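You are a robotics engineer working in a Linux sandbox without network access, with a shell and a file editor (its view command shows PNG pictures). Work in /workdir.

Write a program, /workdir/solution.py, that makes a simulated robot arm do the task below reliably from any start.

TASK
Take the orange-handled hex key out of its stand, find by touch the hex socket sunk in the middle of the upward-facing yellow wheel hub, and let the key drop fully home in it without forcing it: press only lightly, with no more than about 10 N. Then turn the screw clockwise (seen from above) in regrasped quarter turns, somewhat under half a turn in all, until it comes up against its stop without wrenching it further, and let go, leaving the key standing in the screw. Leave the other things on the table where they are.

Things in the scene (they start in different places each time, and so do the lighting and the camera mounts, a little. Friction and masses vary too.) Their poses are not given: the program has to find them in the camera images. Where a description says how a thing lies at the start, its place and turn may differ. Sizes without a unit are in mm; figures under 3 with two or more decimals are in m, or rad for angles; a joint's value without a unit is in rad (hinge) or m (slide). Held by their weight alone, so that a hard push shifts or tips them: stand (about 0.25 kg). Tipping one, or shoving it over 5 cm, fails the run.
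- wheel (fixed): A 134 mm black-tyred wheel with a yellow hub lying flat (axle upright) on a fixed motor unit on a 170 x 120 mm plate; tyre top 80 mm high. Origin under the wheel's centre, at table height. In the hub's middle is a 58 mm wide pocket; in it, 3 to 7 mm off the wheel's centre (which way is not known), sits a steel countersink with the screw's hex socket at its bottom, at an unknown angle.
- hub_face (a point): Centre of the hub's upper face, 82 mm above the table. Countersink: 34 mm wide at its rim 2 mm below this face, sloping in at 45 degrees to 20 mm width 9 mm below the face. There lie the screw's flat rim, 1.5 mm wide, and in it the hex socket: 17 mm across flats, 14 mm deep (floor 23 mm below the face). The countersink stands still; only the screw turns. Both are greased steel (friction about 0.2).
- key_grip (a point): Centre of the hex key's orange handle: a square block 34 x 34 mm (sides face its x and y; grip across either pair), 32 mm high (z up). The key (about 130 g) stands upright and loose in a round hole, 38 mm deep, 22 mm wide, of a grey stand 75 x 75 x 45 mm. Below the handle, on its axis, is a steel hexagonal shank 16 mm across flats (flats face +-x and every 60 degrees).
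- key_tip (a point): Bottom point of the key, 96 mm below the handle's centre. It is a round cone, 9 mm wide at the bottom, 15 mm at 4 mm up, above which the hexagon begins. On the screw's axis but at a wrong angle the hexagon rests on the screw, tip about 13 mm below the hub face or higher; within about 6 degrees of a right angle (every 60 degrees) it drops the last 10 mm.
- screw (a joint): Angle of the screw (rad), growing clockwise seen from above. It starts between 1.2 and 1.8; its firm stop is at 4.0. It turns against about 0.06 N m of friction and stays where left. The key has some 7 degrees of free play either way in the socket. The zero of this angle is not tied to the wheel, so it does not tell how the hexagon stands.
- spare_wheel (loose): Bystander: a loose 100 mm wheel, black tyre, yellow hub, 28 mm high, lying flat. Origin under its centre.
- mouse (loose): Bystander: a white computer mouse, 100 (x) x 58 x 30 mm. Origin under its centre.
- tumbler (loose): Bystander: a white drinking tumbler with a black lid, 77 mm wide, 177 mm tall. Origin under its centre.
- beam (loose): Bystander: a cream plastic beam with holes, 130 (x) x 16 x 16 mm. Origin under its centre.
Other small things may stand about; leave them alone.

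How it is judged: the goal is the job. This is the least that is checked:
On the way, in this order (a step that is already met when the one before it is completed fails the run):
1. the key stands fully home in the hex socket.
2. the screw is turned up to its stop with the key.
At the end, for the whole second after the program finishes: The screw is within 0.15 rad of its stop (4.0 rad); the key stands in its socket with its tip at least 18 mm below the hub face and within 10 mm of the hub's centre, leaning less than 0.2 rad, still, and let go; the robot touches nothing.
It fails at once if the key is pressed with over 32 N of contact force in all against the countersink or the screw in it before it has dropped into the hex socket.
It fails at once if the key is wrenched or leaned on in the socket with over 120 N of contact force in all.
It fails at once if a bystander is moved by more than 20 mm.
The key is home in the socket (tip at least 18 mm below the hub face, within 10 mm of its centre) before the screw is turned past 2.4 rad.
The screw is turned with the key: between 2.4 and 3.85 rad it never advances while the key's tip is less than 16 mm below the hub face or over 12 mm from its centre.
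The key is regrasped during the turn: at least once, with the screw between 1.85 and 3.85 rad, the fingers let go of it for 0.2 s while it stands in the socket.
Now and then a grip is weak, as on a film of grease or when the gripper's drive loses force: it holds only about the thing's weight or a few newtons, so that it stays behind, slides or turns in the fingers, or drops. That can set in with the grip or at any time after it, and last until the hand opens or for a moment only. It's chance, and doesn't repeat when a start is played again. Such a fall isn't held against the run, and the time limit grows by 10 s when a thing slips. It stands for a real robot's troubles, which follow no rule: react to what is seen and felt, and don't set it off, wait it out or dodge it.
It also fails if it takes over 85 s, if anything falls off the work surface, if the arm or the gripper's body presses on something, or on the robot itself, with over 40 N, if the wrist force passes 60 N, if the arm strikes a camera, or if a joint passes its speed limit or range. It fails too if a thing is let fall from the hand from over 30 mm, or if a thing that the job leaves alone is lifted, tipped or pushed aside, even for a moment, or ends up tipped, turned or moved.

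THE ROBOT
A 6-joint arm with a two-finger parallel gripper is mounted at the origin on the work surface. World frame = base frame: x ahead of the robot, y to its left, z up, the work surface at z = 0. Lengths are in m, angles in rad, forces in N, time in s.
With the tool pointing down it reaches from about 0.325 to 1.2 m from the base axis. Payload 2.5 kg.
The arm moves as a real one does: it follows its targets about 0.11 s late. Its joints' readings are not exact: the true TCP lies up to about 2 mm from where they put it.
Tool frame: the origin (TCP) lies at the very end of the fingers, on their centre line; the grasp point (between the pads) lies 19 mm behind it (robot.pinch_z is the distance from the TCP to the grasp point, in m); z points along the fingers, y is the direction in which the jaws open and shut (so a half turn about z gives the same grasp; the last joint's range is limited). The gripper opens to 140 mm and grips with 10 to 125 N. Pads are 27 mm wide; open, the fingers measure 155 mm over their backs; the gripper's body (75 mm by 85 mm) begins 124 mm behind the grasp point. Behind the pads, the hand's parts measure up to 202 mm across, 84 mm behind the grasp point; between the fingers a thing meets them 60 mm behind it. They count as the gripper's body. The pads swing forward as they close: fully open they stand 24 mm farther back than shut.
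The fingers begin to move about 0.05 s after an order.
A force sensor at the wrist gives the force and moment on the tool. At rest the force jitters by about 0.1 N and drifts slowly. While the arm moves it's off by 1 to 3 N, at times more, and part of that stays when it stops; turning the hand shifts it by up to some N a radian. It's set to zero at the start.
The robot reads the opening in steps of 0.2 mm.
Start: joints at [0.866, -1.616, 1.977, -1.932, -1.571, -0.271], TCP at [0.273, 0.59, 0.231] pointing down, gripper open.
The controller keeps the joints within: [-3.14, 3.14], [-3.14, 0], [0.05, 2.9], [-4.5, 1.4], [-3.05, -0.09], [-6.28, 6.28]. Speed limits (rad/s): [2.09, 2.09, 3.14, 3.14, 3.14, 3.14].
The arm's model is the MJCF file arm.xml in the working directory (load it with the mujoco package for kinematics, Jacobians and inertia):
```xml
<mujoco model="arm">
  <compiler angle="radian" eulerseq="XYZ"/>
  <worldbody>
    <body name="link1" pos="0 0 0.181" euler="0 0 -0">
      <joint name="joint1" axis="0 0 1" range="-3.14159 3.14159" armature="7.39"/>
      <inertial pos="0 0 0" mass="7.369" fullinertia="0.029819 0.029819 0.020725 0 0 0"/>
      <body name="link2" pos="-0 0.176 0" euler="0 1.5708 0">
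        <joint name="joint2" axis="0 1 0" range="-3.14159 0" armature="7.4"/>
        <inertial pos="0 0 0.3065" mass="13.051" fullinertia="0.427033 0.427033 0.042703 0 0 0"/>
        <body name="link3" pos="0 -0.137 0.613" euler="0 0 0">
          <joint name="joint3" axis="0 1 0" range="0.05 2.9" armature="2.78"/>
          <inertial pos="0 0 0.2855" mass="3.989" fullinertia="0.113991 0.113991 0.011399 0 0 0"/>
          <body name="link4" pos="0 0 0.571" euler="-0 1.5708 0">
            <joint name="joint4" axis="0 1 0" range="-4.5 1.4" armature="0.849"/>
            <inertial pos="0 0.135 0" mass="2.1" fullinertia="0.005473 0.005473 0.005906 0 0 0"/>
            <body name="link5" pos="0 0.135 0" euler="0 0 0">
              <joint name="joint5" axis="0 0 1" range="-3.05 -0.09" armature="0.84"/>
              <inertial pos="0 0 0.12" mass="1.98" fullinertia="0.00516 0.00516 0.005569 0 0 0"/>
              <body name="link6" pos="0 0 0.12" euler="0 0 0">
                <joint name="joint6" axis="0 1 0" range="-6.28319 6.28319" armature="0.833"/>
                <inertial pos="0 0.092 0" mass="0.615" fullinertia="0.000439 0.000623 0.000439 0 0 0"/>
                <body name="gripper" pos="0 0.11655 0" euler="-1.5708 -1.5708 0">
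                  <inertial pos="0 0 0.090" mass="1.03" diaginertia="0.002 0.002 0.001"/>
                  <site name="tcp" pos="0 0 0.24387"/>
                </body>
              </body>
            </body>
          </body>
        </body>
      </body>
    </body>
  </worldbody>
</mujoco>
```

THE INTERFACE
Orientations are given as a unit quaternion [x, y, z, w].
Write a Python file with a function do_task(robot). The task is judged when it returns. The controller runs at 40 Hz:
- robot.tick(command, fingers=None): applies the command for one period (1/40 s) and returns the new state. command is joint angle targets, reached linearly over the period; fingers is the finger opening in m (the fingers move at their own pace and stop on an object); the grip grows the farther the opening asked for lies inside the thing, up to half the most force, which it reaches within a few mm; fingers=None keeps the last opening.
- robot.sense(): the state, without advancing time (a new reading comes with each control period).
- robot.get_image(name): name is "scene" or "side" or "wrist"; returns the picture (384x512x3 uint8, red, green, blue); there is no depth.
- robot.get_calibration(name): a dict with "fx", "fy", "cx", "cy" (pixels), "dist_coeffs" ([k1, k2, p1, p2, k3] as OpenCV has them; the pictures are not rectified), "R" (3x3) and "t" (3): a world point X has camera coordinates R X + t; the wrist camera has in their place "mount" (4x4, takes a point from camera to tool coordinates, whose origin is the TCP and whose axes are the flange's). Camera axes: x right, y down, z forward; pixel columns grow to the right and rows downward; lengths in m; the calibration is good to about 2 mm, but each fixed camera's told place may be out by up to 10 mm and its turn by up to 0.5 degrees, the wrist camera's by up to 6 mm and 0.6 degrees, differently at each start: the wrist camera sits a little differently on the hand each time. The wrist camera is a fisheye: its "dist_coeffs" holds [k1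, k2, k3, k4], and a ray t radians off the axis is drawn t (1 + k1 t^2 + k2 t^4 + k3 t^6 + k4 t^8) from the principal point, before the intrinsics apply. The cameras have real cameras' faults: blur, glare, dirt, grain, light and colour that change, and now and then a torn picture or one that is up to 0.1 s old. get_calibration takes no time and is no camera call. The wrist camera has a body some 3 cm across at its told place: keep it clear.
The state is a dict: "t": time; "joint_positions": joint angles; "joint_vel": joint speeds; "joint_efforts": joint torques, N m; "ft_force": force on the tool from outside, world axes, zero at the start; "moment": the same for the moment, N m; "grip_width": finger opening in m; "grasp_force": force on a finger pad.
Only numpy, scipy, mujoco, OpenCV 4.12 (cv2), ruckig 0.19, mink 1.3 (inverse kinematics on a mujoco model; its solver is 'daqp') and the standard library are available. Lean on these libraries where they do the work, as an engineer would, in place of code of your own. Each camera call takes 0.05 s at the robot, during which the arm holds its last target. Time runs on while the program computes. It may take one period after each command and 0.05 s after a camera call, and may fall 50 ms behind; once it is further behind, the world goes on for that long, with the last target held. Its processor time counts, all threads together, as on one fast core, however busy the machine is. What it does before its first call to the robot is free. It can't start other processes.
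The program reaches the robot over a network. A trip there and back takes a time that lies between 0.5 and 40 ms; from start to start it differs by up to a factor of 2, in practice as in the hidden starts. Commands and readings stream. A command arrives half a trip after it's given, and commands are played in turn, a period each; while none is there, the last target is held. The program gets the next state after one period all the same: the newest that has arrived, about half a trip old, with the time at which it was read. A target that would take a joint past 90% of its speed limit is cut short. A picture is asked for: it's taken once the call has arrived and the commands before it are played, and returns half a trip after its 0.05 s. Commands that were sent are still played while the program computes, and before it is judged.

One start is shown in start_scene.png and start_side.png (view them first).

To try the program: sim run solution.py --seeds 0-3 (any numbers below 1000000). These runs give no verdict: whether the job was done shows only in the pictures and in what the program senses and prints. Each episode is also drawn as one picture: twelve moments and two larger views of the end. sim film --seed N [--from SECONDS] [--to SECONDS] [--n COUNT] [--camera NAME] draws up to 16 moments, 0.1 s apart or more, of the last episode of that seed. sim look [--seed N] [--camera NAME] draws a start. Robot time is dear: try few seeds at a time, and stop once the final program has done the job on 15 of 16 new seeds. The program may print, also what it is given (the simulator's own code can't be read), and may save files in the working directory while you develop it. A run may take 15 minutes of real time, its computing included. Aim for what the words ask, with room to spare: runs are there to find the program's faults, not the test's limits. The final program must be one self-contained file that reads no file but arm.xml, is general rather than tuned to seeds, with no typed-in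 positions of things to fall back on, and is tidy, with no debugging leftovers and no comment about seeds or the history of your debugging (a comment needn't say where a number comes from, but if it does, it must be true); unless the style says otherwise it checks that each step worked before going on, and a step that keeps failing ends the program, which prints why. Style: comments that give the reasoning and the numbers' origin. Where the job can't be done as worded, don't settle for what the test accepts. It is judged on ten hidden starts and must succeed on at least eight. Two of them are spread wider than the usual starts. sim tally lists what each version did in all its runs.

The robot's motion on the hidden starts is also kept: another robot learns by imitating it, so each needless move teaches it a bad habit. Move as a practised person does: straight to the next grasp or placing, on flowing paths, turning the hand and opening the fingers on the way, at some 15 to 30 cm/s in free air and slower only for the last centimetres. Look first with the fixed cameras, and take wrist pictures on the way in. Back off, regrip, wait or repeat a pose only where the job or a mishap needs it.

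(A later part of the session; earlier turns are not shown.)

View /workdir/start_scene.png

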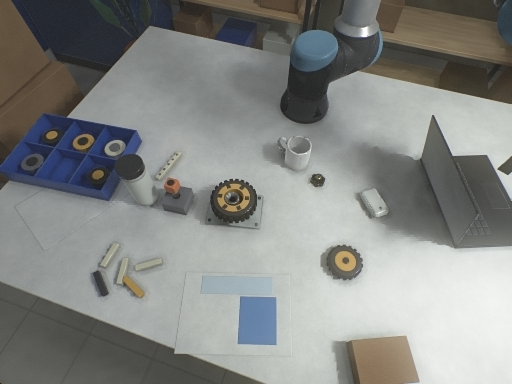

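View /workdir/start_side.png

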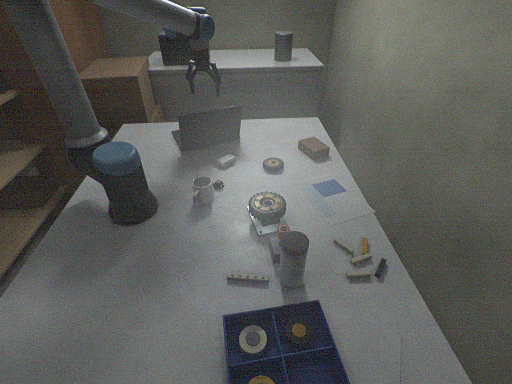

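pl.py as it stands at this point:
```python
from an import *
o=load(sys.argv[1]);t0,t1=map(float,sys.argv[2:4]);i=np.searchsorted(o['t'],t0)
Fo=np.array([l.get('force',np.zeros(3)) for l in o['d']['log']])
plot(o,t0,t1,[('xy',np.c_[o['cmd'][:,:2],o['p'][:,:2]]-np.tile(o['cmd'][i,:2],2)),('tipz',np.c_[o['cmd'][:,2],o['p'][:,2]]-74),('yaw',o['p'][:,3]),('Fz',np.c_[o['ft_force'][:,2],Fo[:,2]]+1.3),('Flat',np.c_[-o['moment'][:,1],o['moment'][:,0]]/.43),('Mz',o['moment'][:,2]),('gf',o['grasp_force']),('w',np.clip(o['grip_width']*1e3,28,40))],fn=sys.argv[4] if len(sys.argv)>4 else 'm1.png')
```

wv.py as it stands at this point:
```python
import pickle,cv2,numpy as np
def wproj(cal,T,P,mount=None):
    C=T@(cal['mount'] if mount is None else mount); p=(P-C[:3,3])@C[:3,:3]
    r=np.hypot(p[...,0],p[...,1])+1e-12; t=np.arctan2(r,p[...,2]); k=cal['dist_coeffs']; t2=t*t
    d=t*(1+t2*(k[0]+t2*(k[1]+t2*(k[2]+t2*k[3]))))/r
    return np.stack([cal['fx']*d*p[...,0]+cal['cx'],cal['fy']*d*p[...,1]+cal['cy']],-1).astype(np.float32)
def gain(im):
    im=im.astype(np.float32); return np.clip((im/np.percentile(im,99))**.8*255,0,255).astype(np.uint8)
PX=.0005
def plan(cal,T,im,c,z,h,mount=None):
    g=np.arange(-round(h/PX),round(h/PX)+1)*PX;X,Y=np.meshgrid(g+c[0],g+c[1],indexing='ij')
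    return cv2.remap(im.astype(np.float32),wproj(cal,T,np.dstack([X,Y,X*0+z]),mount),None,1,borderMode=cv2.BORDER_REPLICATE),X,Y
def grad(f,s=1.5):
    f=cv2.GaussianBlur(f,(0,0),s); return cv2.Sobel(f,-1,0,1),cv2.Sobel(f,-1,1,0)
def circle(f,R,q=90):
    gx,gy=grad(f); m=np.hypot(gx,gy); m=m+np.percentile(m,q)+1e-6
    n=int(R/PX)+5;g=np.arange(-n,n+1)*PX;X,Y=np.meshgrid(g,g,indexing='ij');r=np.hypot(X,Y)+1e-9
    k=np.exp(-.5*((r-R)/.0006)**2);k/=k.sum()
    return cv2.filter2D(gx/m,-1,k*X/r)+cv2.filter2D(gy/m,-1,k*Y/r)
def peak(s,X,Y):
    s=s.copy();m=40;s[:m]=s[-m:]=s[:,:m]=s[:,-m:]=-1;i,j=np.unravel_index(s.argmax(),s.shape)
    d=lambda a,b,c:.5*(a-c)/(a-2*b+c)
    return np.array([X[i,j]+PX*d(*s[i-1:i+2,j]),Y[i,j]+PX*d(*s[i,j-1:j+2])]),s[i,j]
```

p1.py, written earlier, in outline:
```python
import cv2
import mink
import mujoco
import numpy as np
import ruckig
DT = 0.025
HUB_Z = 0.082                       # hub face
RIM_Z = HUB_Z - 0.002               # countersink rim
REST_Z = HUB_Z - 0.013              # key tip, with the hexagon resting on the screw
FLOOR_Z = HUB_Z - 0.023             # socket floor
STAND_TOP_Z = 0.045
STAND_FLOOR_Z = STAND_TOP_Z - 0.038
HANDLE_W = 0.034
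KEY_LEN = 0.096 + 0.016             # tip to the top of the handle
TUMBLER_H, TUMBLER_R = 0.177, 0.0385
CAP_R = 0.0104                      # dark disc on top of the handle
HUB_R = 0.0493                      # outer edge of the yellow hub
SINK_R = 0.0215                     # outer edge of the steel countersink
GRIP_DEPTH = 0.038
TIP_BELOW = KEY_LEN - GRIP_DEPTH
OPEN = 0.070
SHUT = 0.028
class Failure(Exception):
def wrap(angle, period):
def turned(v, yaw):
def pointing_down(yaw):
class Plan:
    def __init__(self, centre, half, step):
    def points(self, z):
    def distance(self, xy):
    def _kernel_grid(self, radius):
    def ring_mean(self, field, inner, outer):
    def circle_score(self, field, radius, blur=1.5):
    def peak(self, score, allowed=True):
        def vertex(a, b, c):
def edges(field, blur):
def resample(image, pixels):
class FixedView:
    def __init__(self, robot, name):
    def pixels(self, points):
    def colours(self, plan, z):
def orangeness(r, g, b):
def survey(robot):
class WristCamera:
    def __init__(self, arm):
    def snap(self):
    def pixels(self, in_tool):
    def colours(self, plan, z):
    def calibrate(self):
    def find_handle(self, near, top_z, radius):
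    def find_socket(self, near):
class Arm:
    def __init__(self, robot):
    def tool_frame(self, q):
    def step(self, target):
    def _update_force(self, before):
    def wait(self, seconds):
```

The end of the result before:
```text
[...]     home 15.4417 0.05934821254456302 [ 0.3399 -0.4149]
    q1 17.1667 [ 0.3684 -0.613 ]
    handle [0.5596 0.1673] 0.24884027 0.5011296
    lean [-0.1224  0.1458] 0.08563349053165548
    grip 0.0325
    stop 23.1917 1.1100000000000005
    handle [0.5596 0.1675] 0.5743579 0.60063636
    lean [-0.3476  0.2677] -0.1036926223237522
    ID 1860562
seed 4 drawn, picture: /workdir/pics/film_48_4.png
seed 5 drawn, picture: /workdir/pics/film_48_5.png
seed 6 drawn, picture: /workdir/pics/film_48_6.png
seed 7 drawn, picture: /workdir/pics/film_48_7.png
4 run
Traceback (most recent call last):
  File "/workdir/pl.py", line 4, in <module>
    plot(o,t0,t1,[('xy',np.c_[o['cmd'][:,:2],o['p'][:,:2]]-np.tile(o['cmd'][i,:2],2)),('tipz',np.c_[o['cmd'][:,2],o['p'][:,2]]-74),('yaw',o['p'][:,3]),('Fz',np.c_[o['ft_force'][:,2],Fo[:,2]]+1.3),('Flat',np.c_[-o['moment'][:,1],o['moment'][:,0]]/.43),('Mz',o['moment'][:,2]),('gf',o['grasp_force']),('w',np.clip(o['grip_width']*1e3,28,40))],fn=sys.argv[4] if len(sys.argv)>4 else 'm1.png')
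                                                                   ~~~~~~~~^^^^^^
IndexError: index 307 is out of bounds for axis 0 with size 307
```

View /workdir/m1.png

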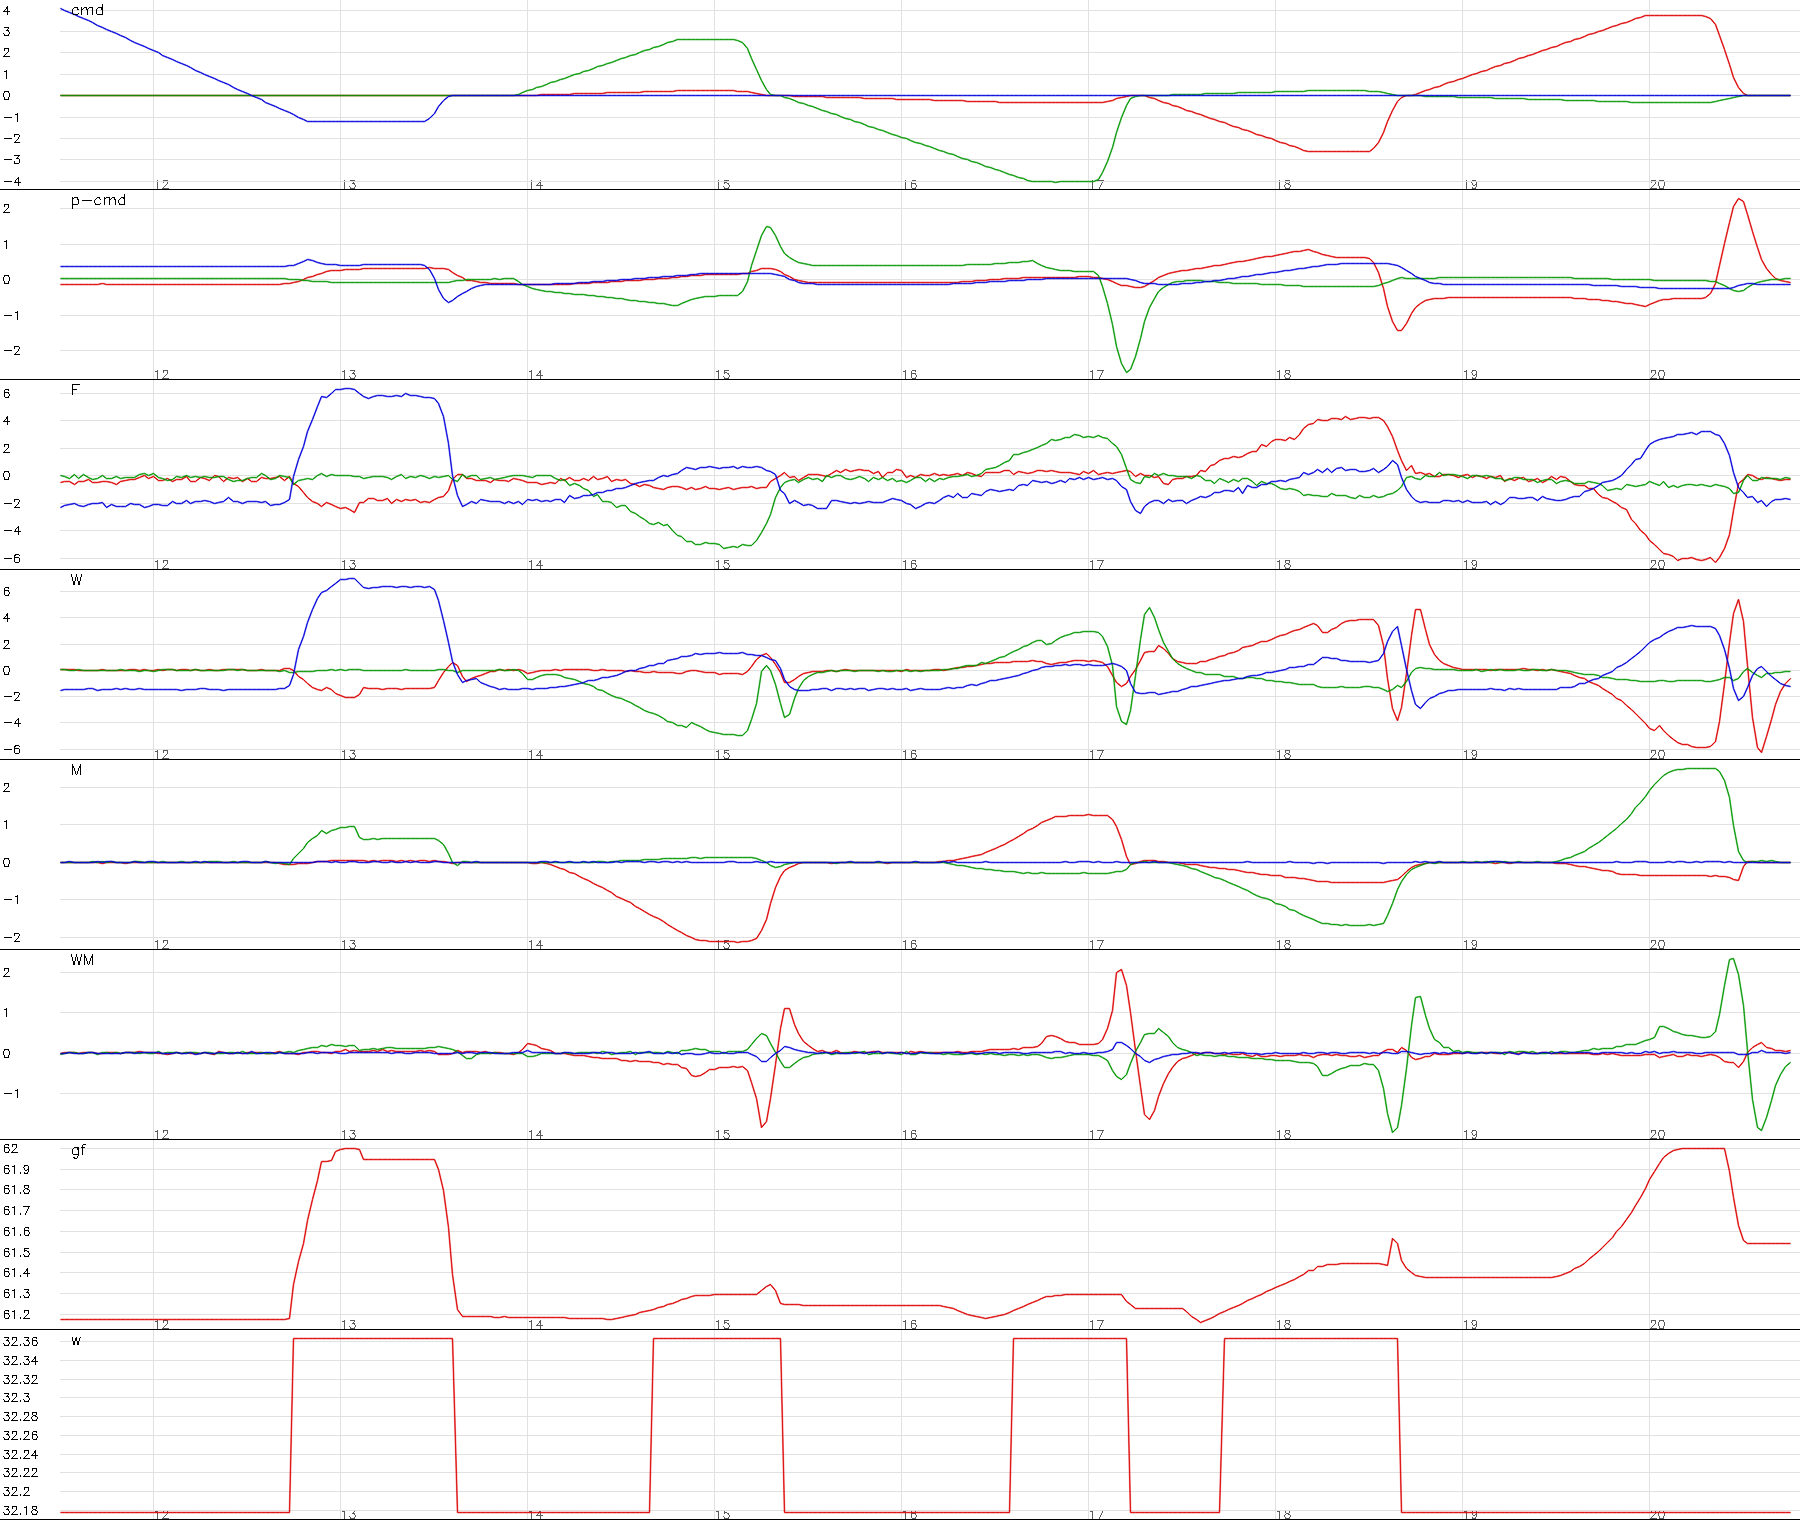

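```bash
cd /workdir; python pl.py data/ex3_s04.pkl 8.3 26 m1.png; python pl.py data/ex3_s07.pkl 9.3 25 m2.png; python - <<'E'
import pickle,cv2,numpy as np
from wv import gain
P=[pickle.load(open(f'data/ex3_s0{s}.pkl','rb'))['pics'] for s in (5,4,7)]
cv2.imwrite('m3.png',np.vstack([np.hstack([gain(p[4]['im']) for p in P]),np.hstack([gain(p['im']) for p in (P[1][5],P[1][6],P[2][5])])])[...,::-1])
E
```

View /workdir/m1.png

View /workdir/m2.png

View /workdir/m3.png

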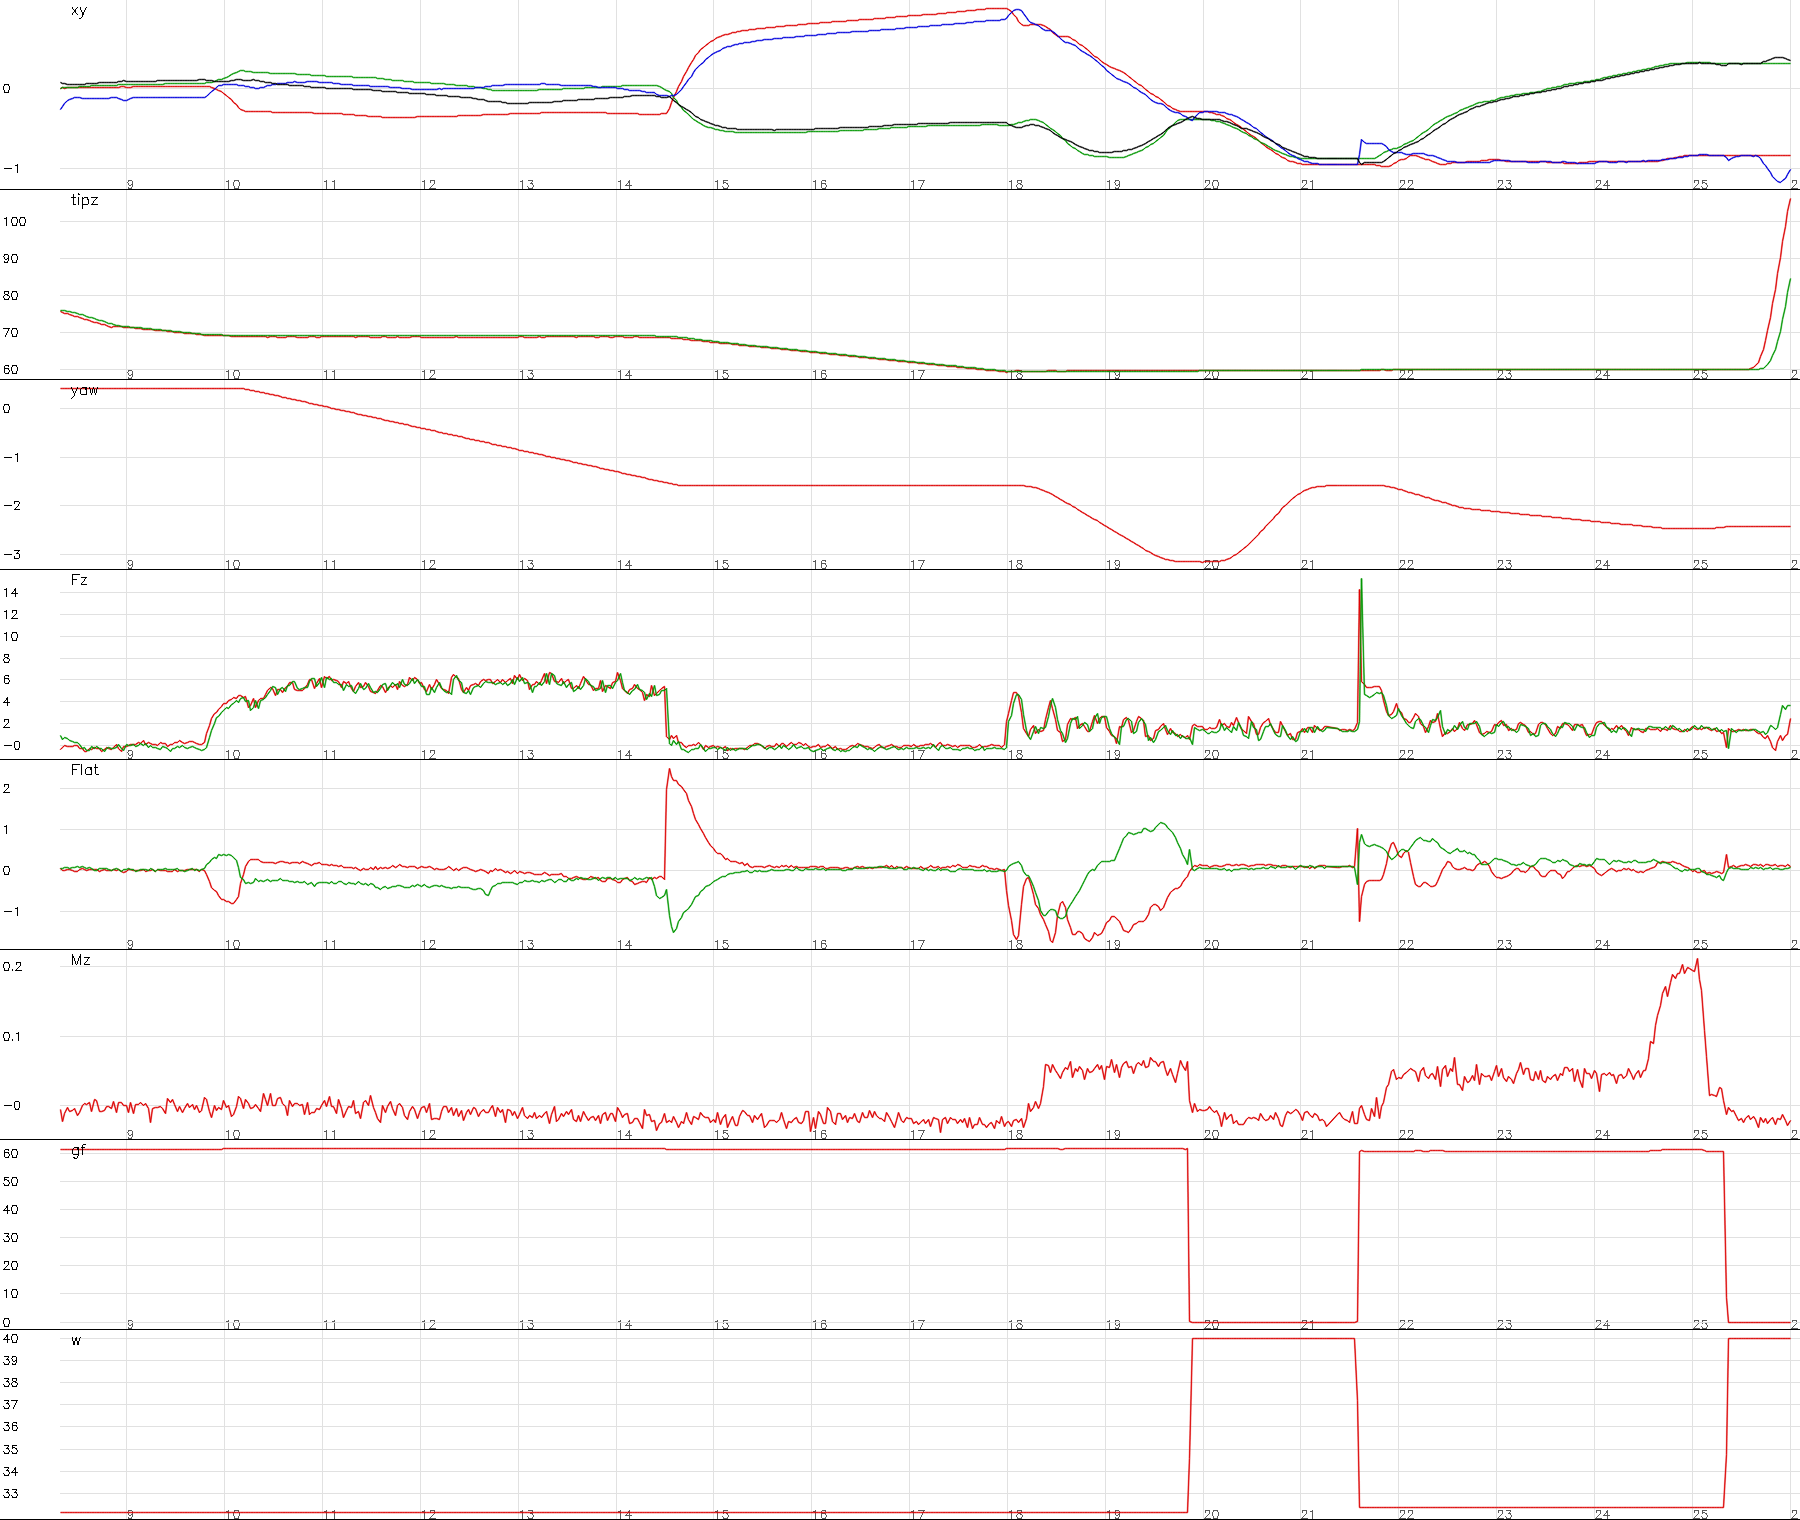

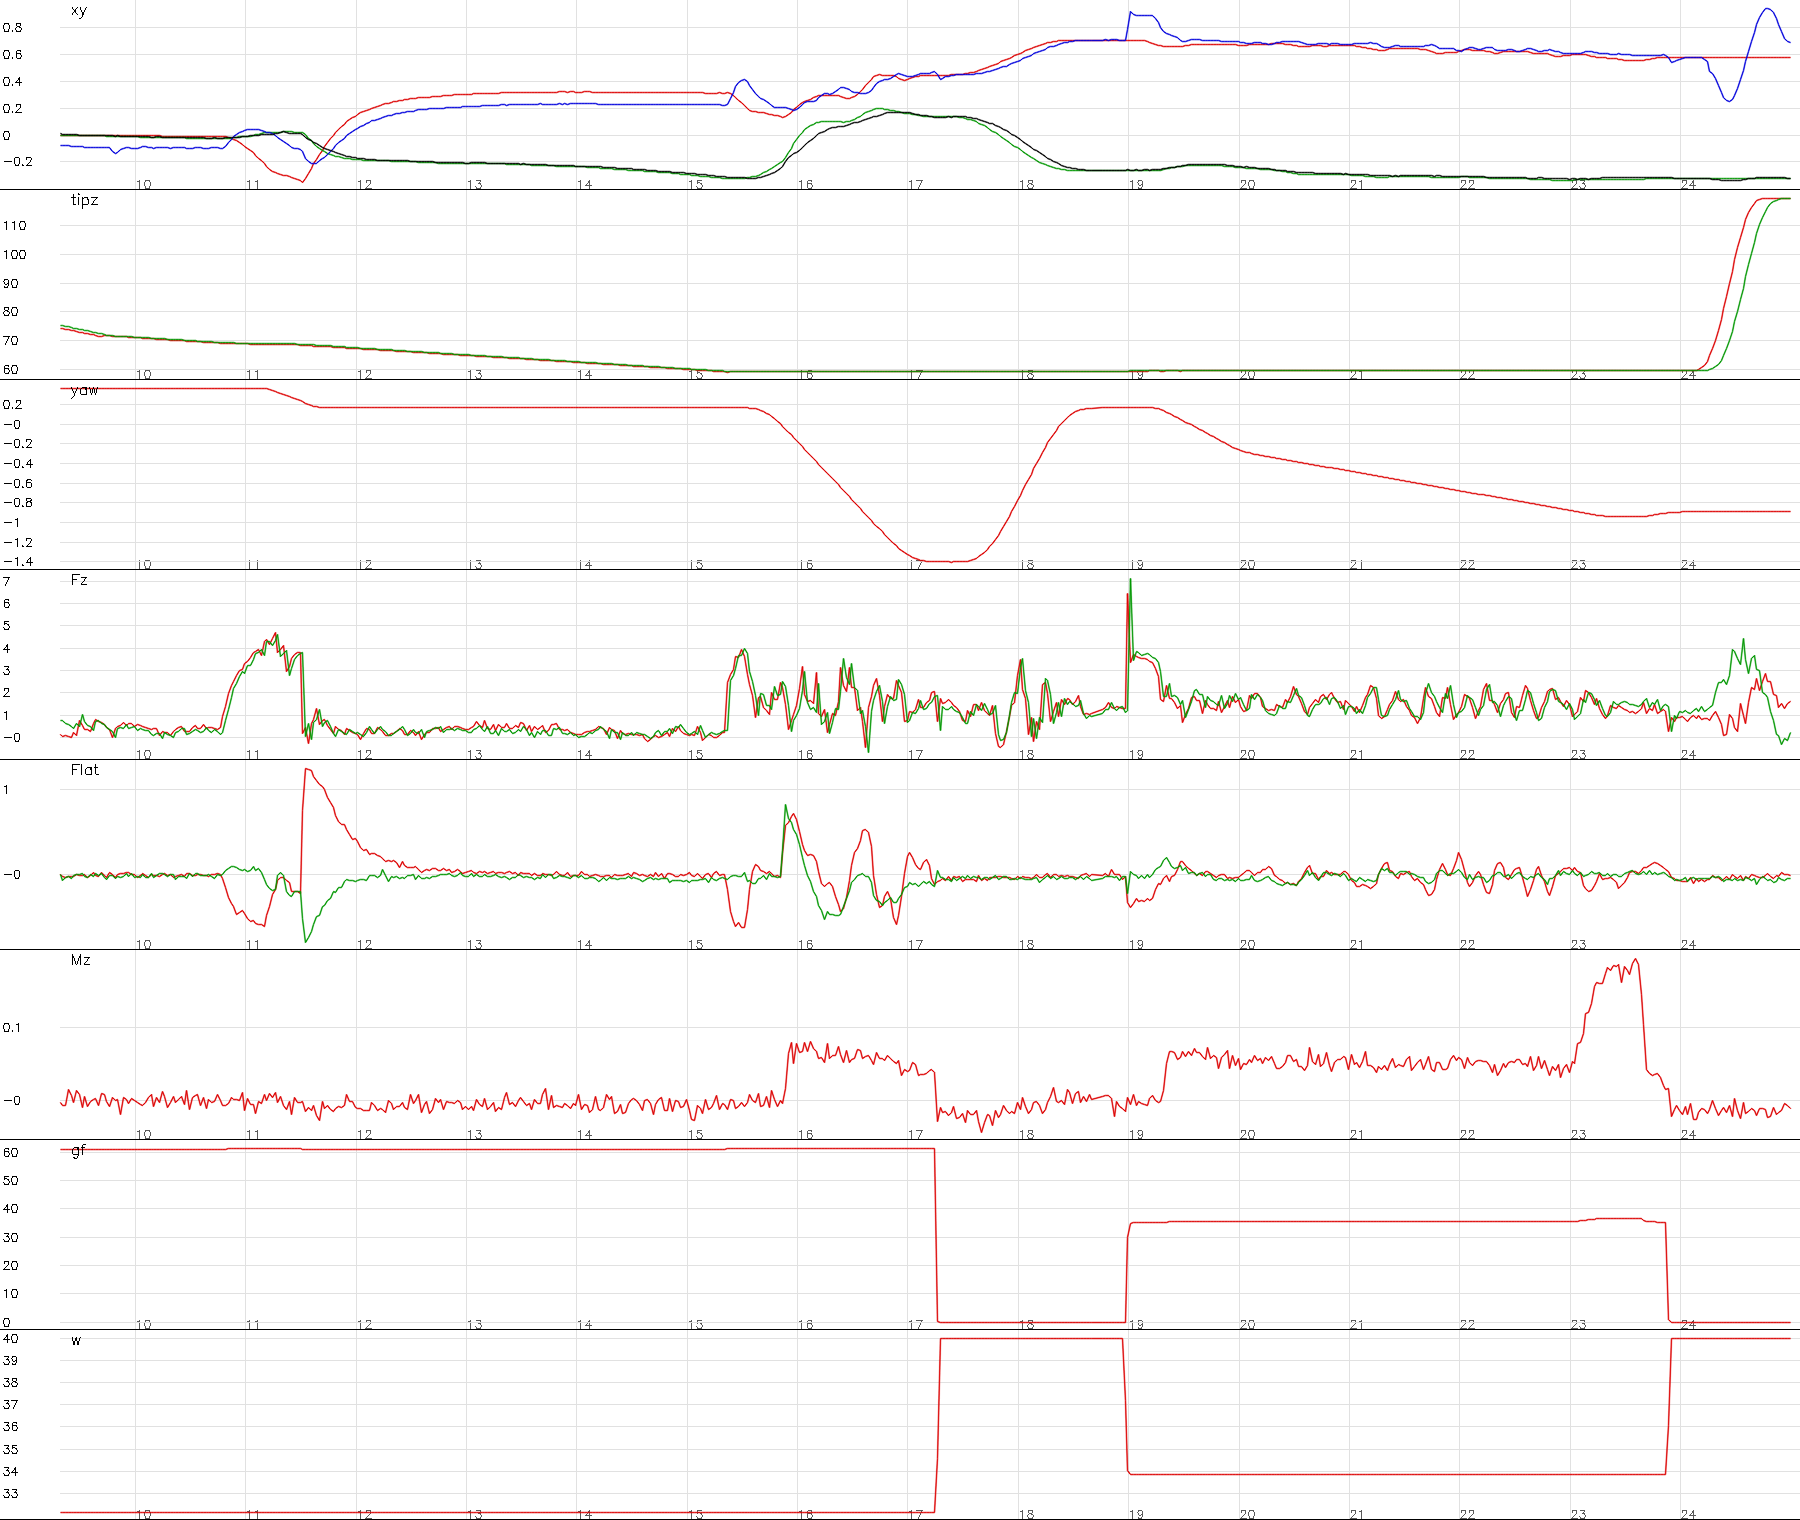

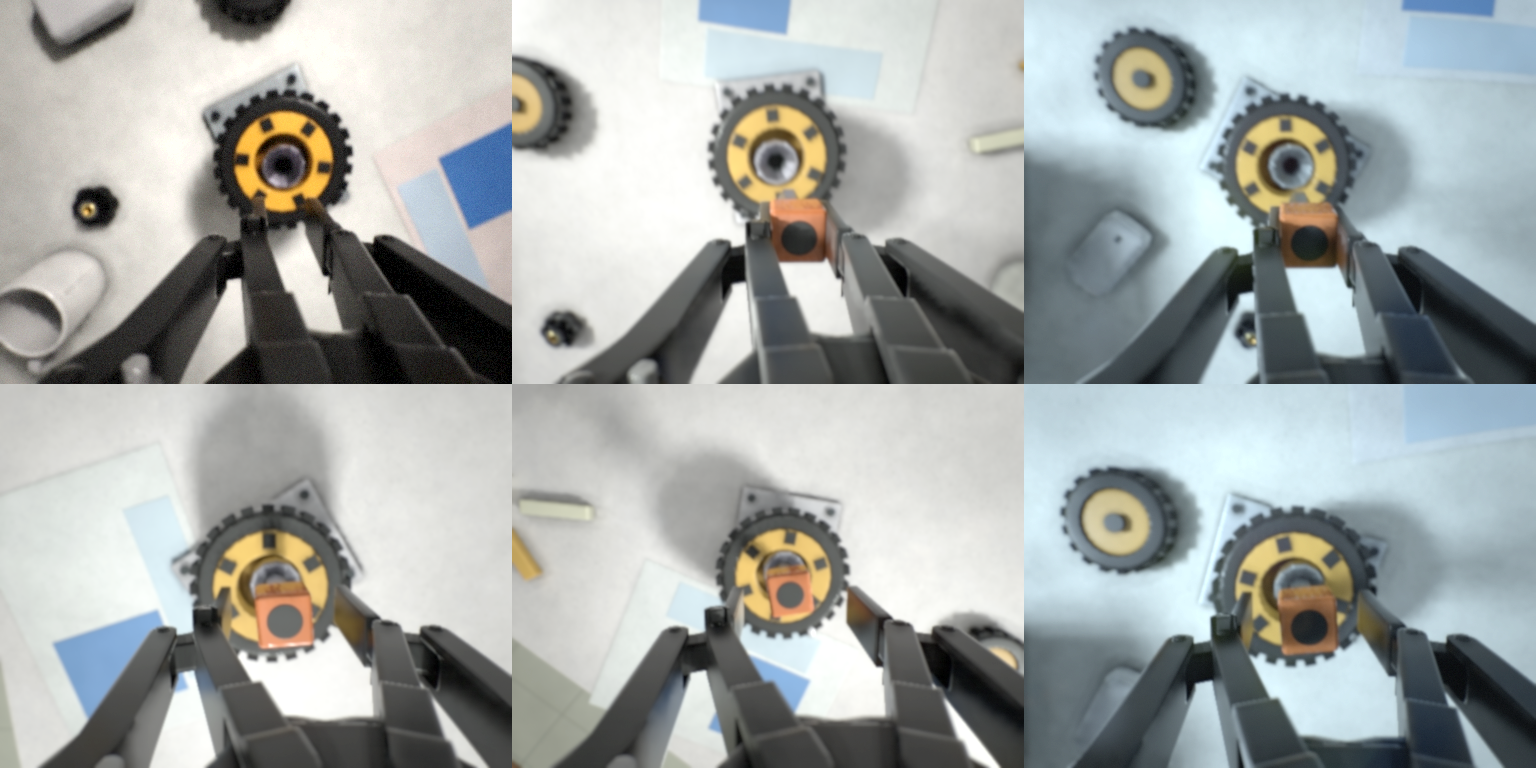

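```bash
cd /workdir; python pl.py data/ex3_s05.pkl 4.5 9 m1.png; sim film --seed 5 --from 5.4 --to 8.4 --n 12 --camera side
```

View /workdir/m1.png

View /workdir/pics/film_48_5.png

```text
picture: /workdir/pics/part_0_5.png
```

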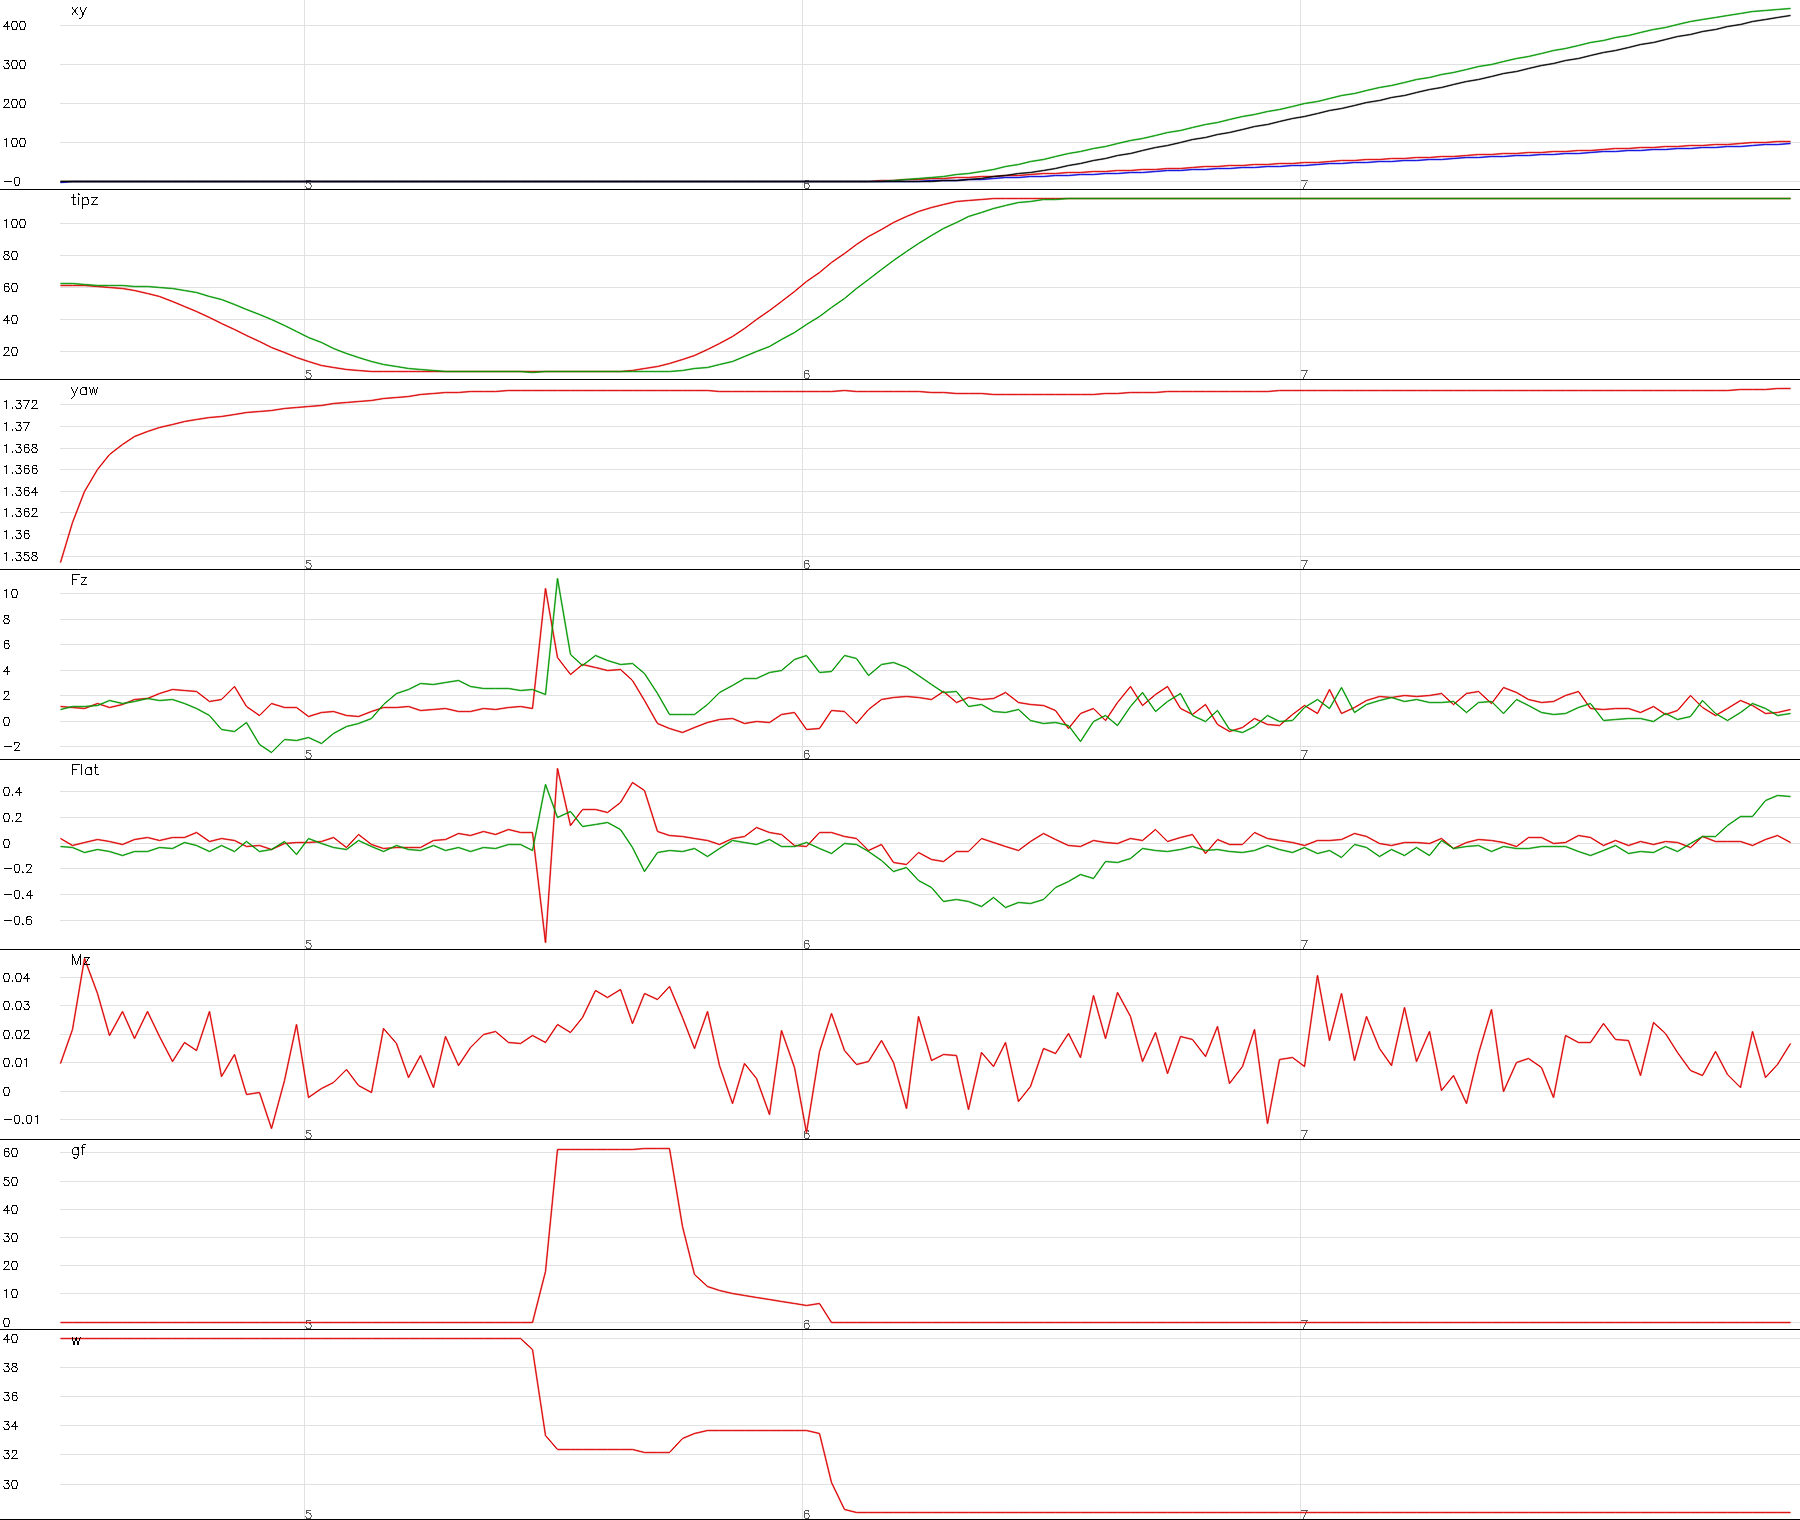

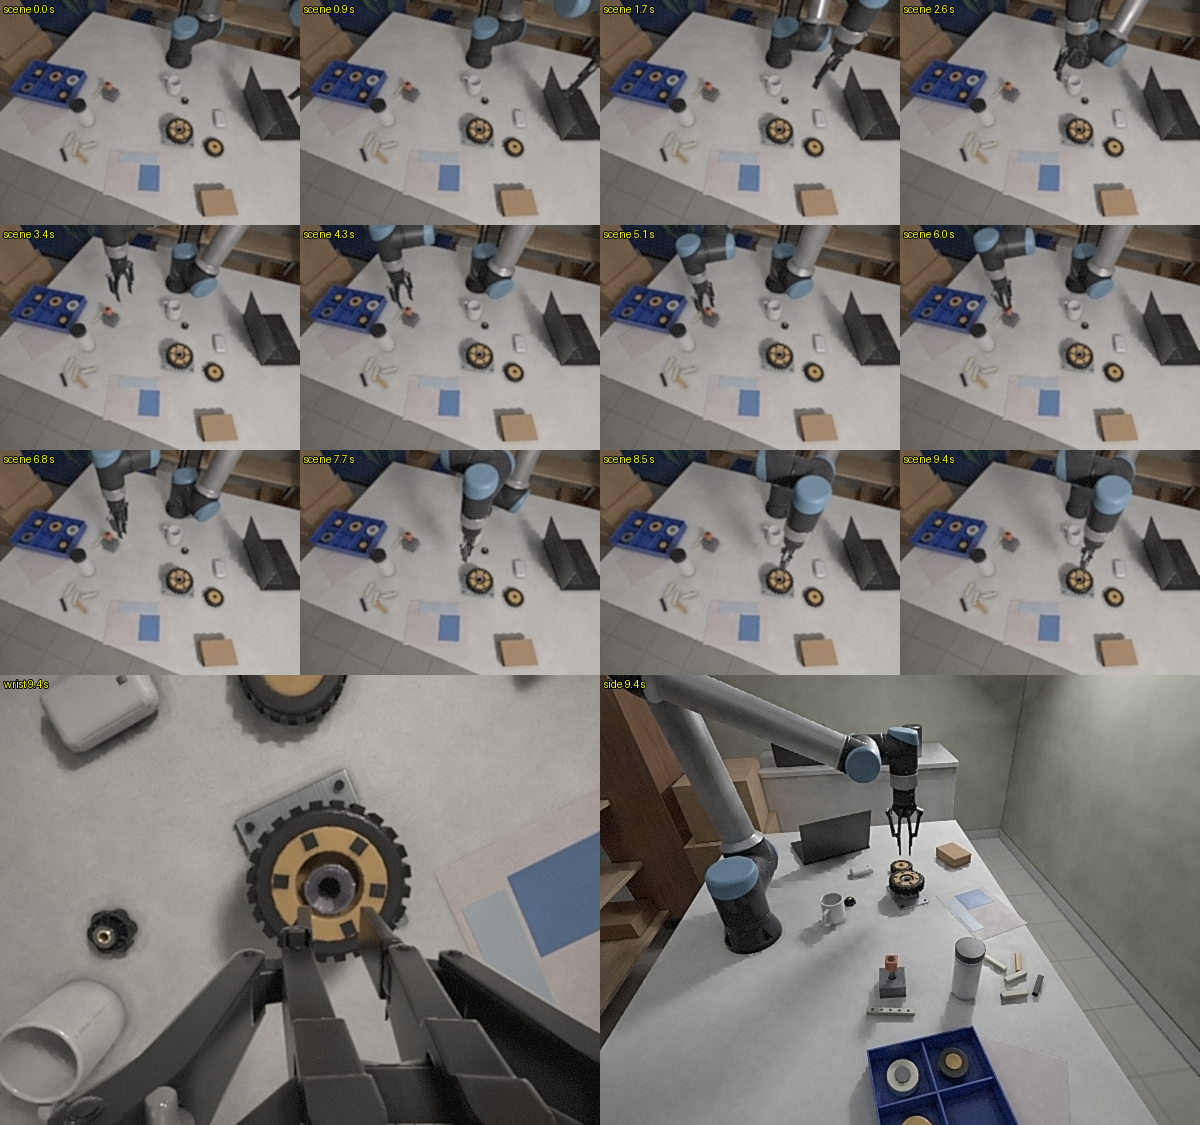

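```bash
cd /workdir; cat > t3.py <<'E'
import pickle,glob,io,contextlib
from p1 import *
np.set_printoptions(precision=3,suppress=True,linewidth=200)
class R:
    def __init__(s,d): s.d=d;s.k=0
    def sense(s): return s.st
    def get_calibration(s,n): return s.d['cal'][n]
    def get_image(s,n): s.st=s.p['b'];return s.p['im']
for f in sorted(glob.glob('data/ex[23]_s*')):
    d=pickle.load(open(f,'rb'));r=R(d);r.st=d['log'][0];a=Arm(r);cam=WristCamera(a);print(f)
    for i,p in enumerate(d['pics'][2:]):
        r.p=p;r.st=p['a'];cam.snap()
        top=.119 if i<2 else cam.tool[2,3]+.038 if cam.opening<.04 else .171
        with contextlib.redirect_stdout(io.StringIO()):
            if i<2: cam.calibrate()
            h=cam.find_handle(cam.tool[:2,3],top,.04)
        if h is None: continue
        xy=h[0];plan=Plan(xy,.03,.0005);rr,g,b=cam.colours(plan,top);out=[]
        for F in (rr-b,rr-g,rr):
            rad=np.arange(.007,.014,.0001);t=np.linspace(0,2*np.pi,72,endpoint=False)
            pr=resample(F,np.dstack([np.outer(rad,np.sin(t)),np.outer(rad,np.cos(t))])/.0005+60).mean(1)
            out.append(np.interp((pr[0]+pr[-1])/2,np.maximum.accumulate(pr),rad)*1e3)
        ys=[]
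        for F in (rr-b,np.maximum(rr-1.6*g+.6*b,0),np.maximum(rr-1.6*g+.6*b,0)/(rr+.3*rr.mean())):
            gx,gy=edges(F,2);n=(gx+1j*gy)[abs(plan.distance(xy)-.021)<.006];an,w=np.angle(n),abs(n)**3
            y=np.angle(np.sum(w*np.exp(4j*an)))/4
            for _ in range(3):
                off=wrap(an-y,np.pi/2);y+=np.average(off,weights=w*np.exp(-(off/.2)**2)+1e-12)
            ys.append(wrap(y-np.arctan2(cam.tool[1,0],cam.tool[0,0]),np.pi/2))
        print(i,f'{cam.tool[2,3]+.224-top:.3f}',np.array(out),np.array(ys))
E
python t3.py
```

```text
data/ex2_s03.pkl
0 0.309 [10.101 10.03  10.264] [0.346 0.345 0.344]
1 0.252 [10.442 10.367 10.533] [0.084 0.08  0.077]
2 0.186 [10.669 10.604 10.732] [0.028 0.035 0.051]
3 0.186 [10.73  10.678 10.783] [0.036 0.028 0.057]
4 0.186 [10.758 10.711 10.81 ] [0.061 0.026 0.053]
5 0.186 [10.727 10.67  10.781] [0.039 0.032 0.081]
data/ex2_s04.pkl
0 0.310 [ 9.917  9.841 10.032] [-0.716 -0.719 -0.723]
1 0.250 [10.184 10.111 10.244] [-0.089 -0.09  -0.092]
2 0.186 [10.268 10.217 10.346] [-0.006  0.004  0.032]
3 0.186 [10.332 10.293 10.397] [-0.     0.012  0.054]
4 0.186 [10.366 10.325 10.421] [0.08  0.031 0.066]
5 0.186 [10.341 10.298 10.391] [0.022 0.001 0.044]
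data/ex2_s05.pkl
0 0.309 [10.272 10.198 10.34 ] [0.23  0.231 0.217]
1 0.253 [10.504 10.447 10.545] [0.071 0.072 0.064]
2 0.186 [10.44  10.415 10.475] [0.028 0.03  0.072]
3 0.186 [10.458 10.411 10.503] [0.091 0.053 0.079]
4 0.186 [10.483 10.432 10.522] [0.078 0.037 0.057]
5 0.186 [10.478 10.427 10.518] [0.048 0.045 0.106]
data/ex3_s04.pkl
0 0.310 [ 9.924  9.835 10.033] [-0.716 -0.722 -0.725]
1 0.250 [10.184 10.117 10.242] [-0.09  -0.09  -0.092]
2 0.186 [10.334 10.285 10.394] [0.053 0.026 0.067]
3 0.187 [10.353 10.3   10.45 ] [0.047 0.094 0.109]
4 0.247 [10.287 10.2   10.349] [0.172 0.157 0.155]
data/ex3_s05.pkl
0 0.309 [10.253 10.143 10.324] [0.233 0.23  0.226]
1 0.253 [10.486 10.427 10.525] [0.069 0.072 0.065]
2 0.186 [11.395 11.163 11.805] [ 0.002  0.411 -0.137]
data/ex3_s06.pkl
0 0.310 [10.257 10.112 10.376] [-0.649 -0.652 -0.643]
1 0.250 [10.658 10.577 10.774] [-0.06  -0.055 -0.056]
2 0.186 [10.995 10.977 11.105] [0.054 0.04  0.065]
3 0.186 [10.935 10.875 11.014] [0.039 0.054 0.05 ]
4 0.247 [10.72  10.655 10.807] [-0.011  0.042  0.061]
data/ex3_s07.pkl
0 0.310 [10.133 10.012 10.276] [-0.776 -0.774 -0.772]
1 0.251 [10.522 10.431 10.617] [-0.09  -0.086 -0.087]
2 0.186 [10.691 10.663 10.787] [0.058 0.06  0.147]
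3 0.186 [10.775 10.71  10.833] [0.088 0.086 0.09 ]
4 0.247 [10.564 10.482 10.655] [-0.128  0.158  0.161]
```

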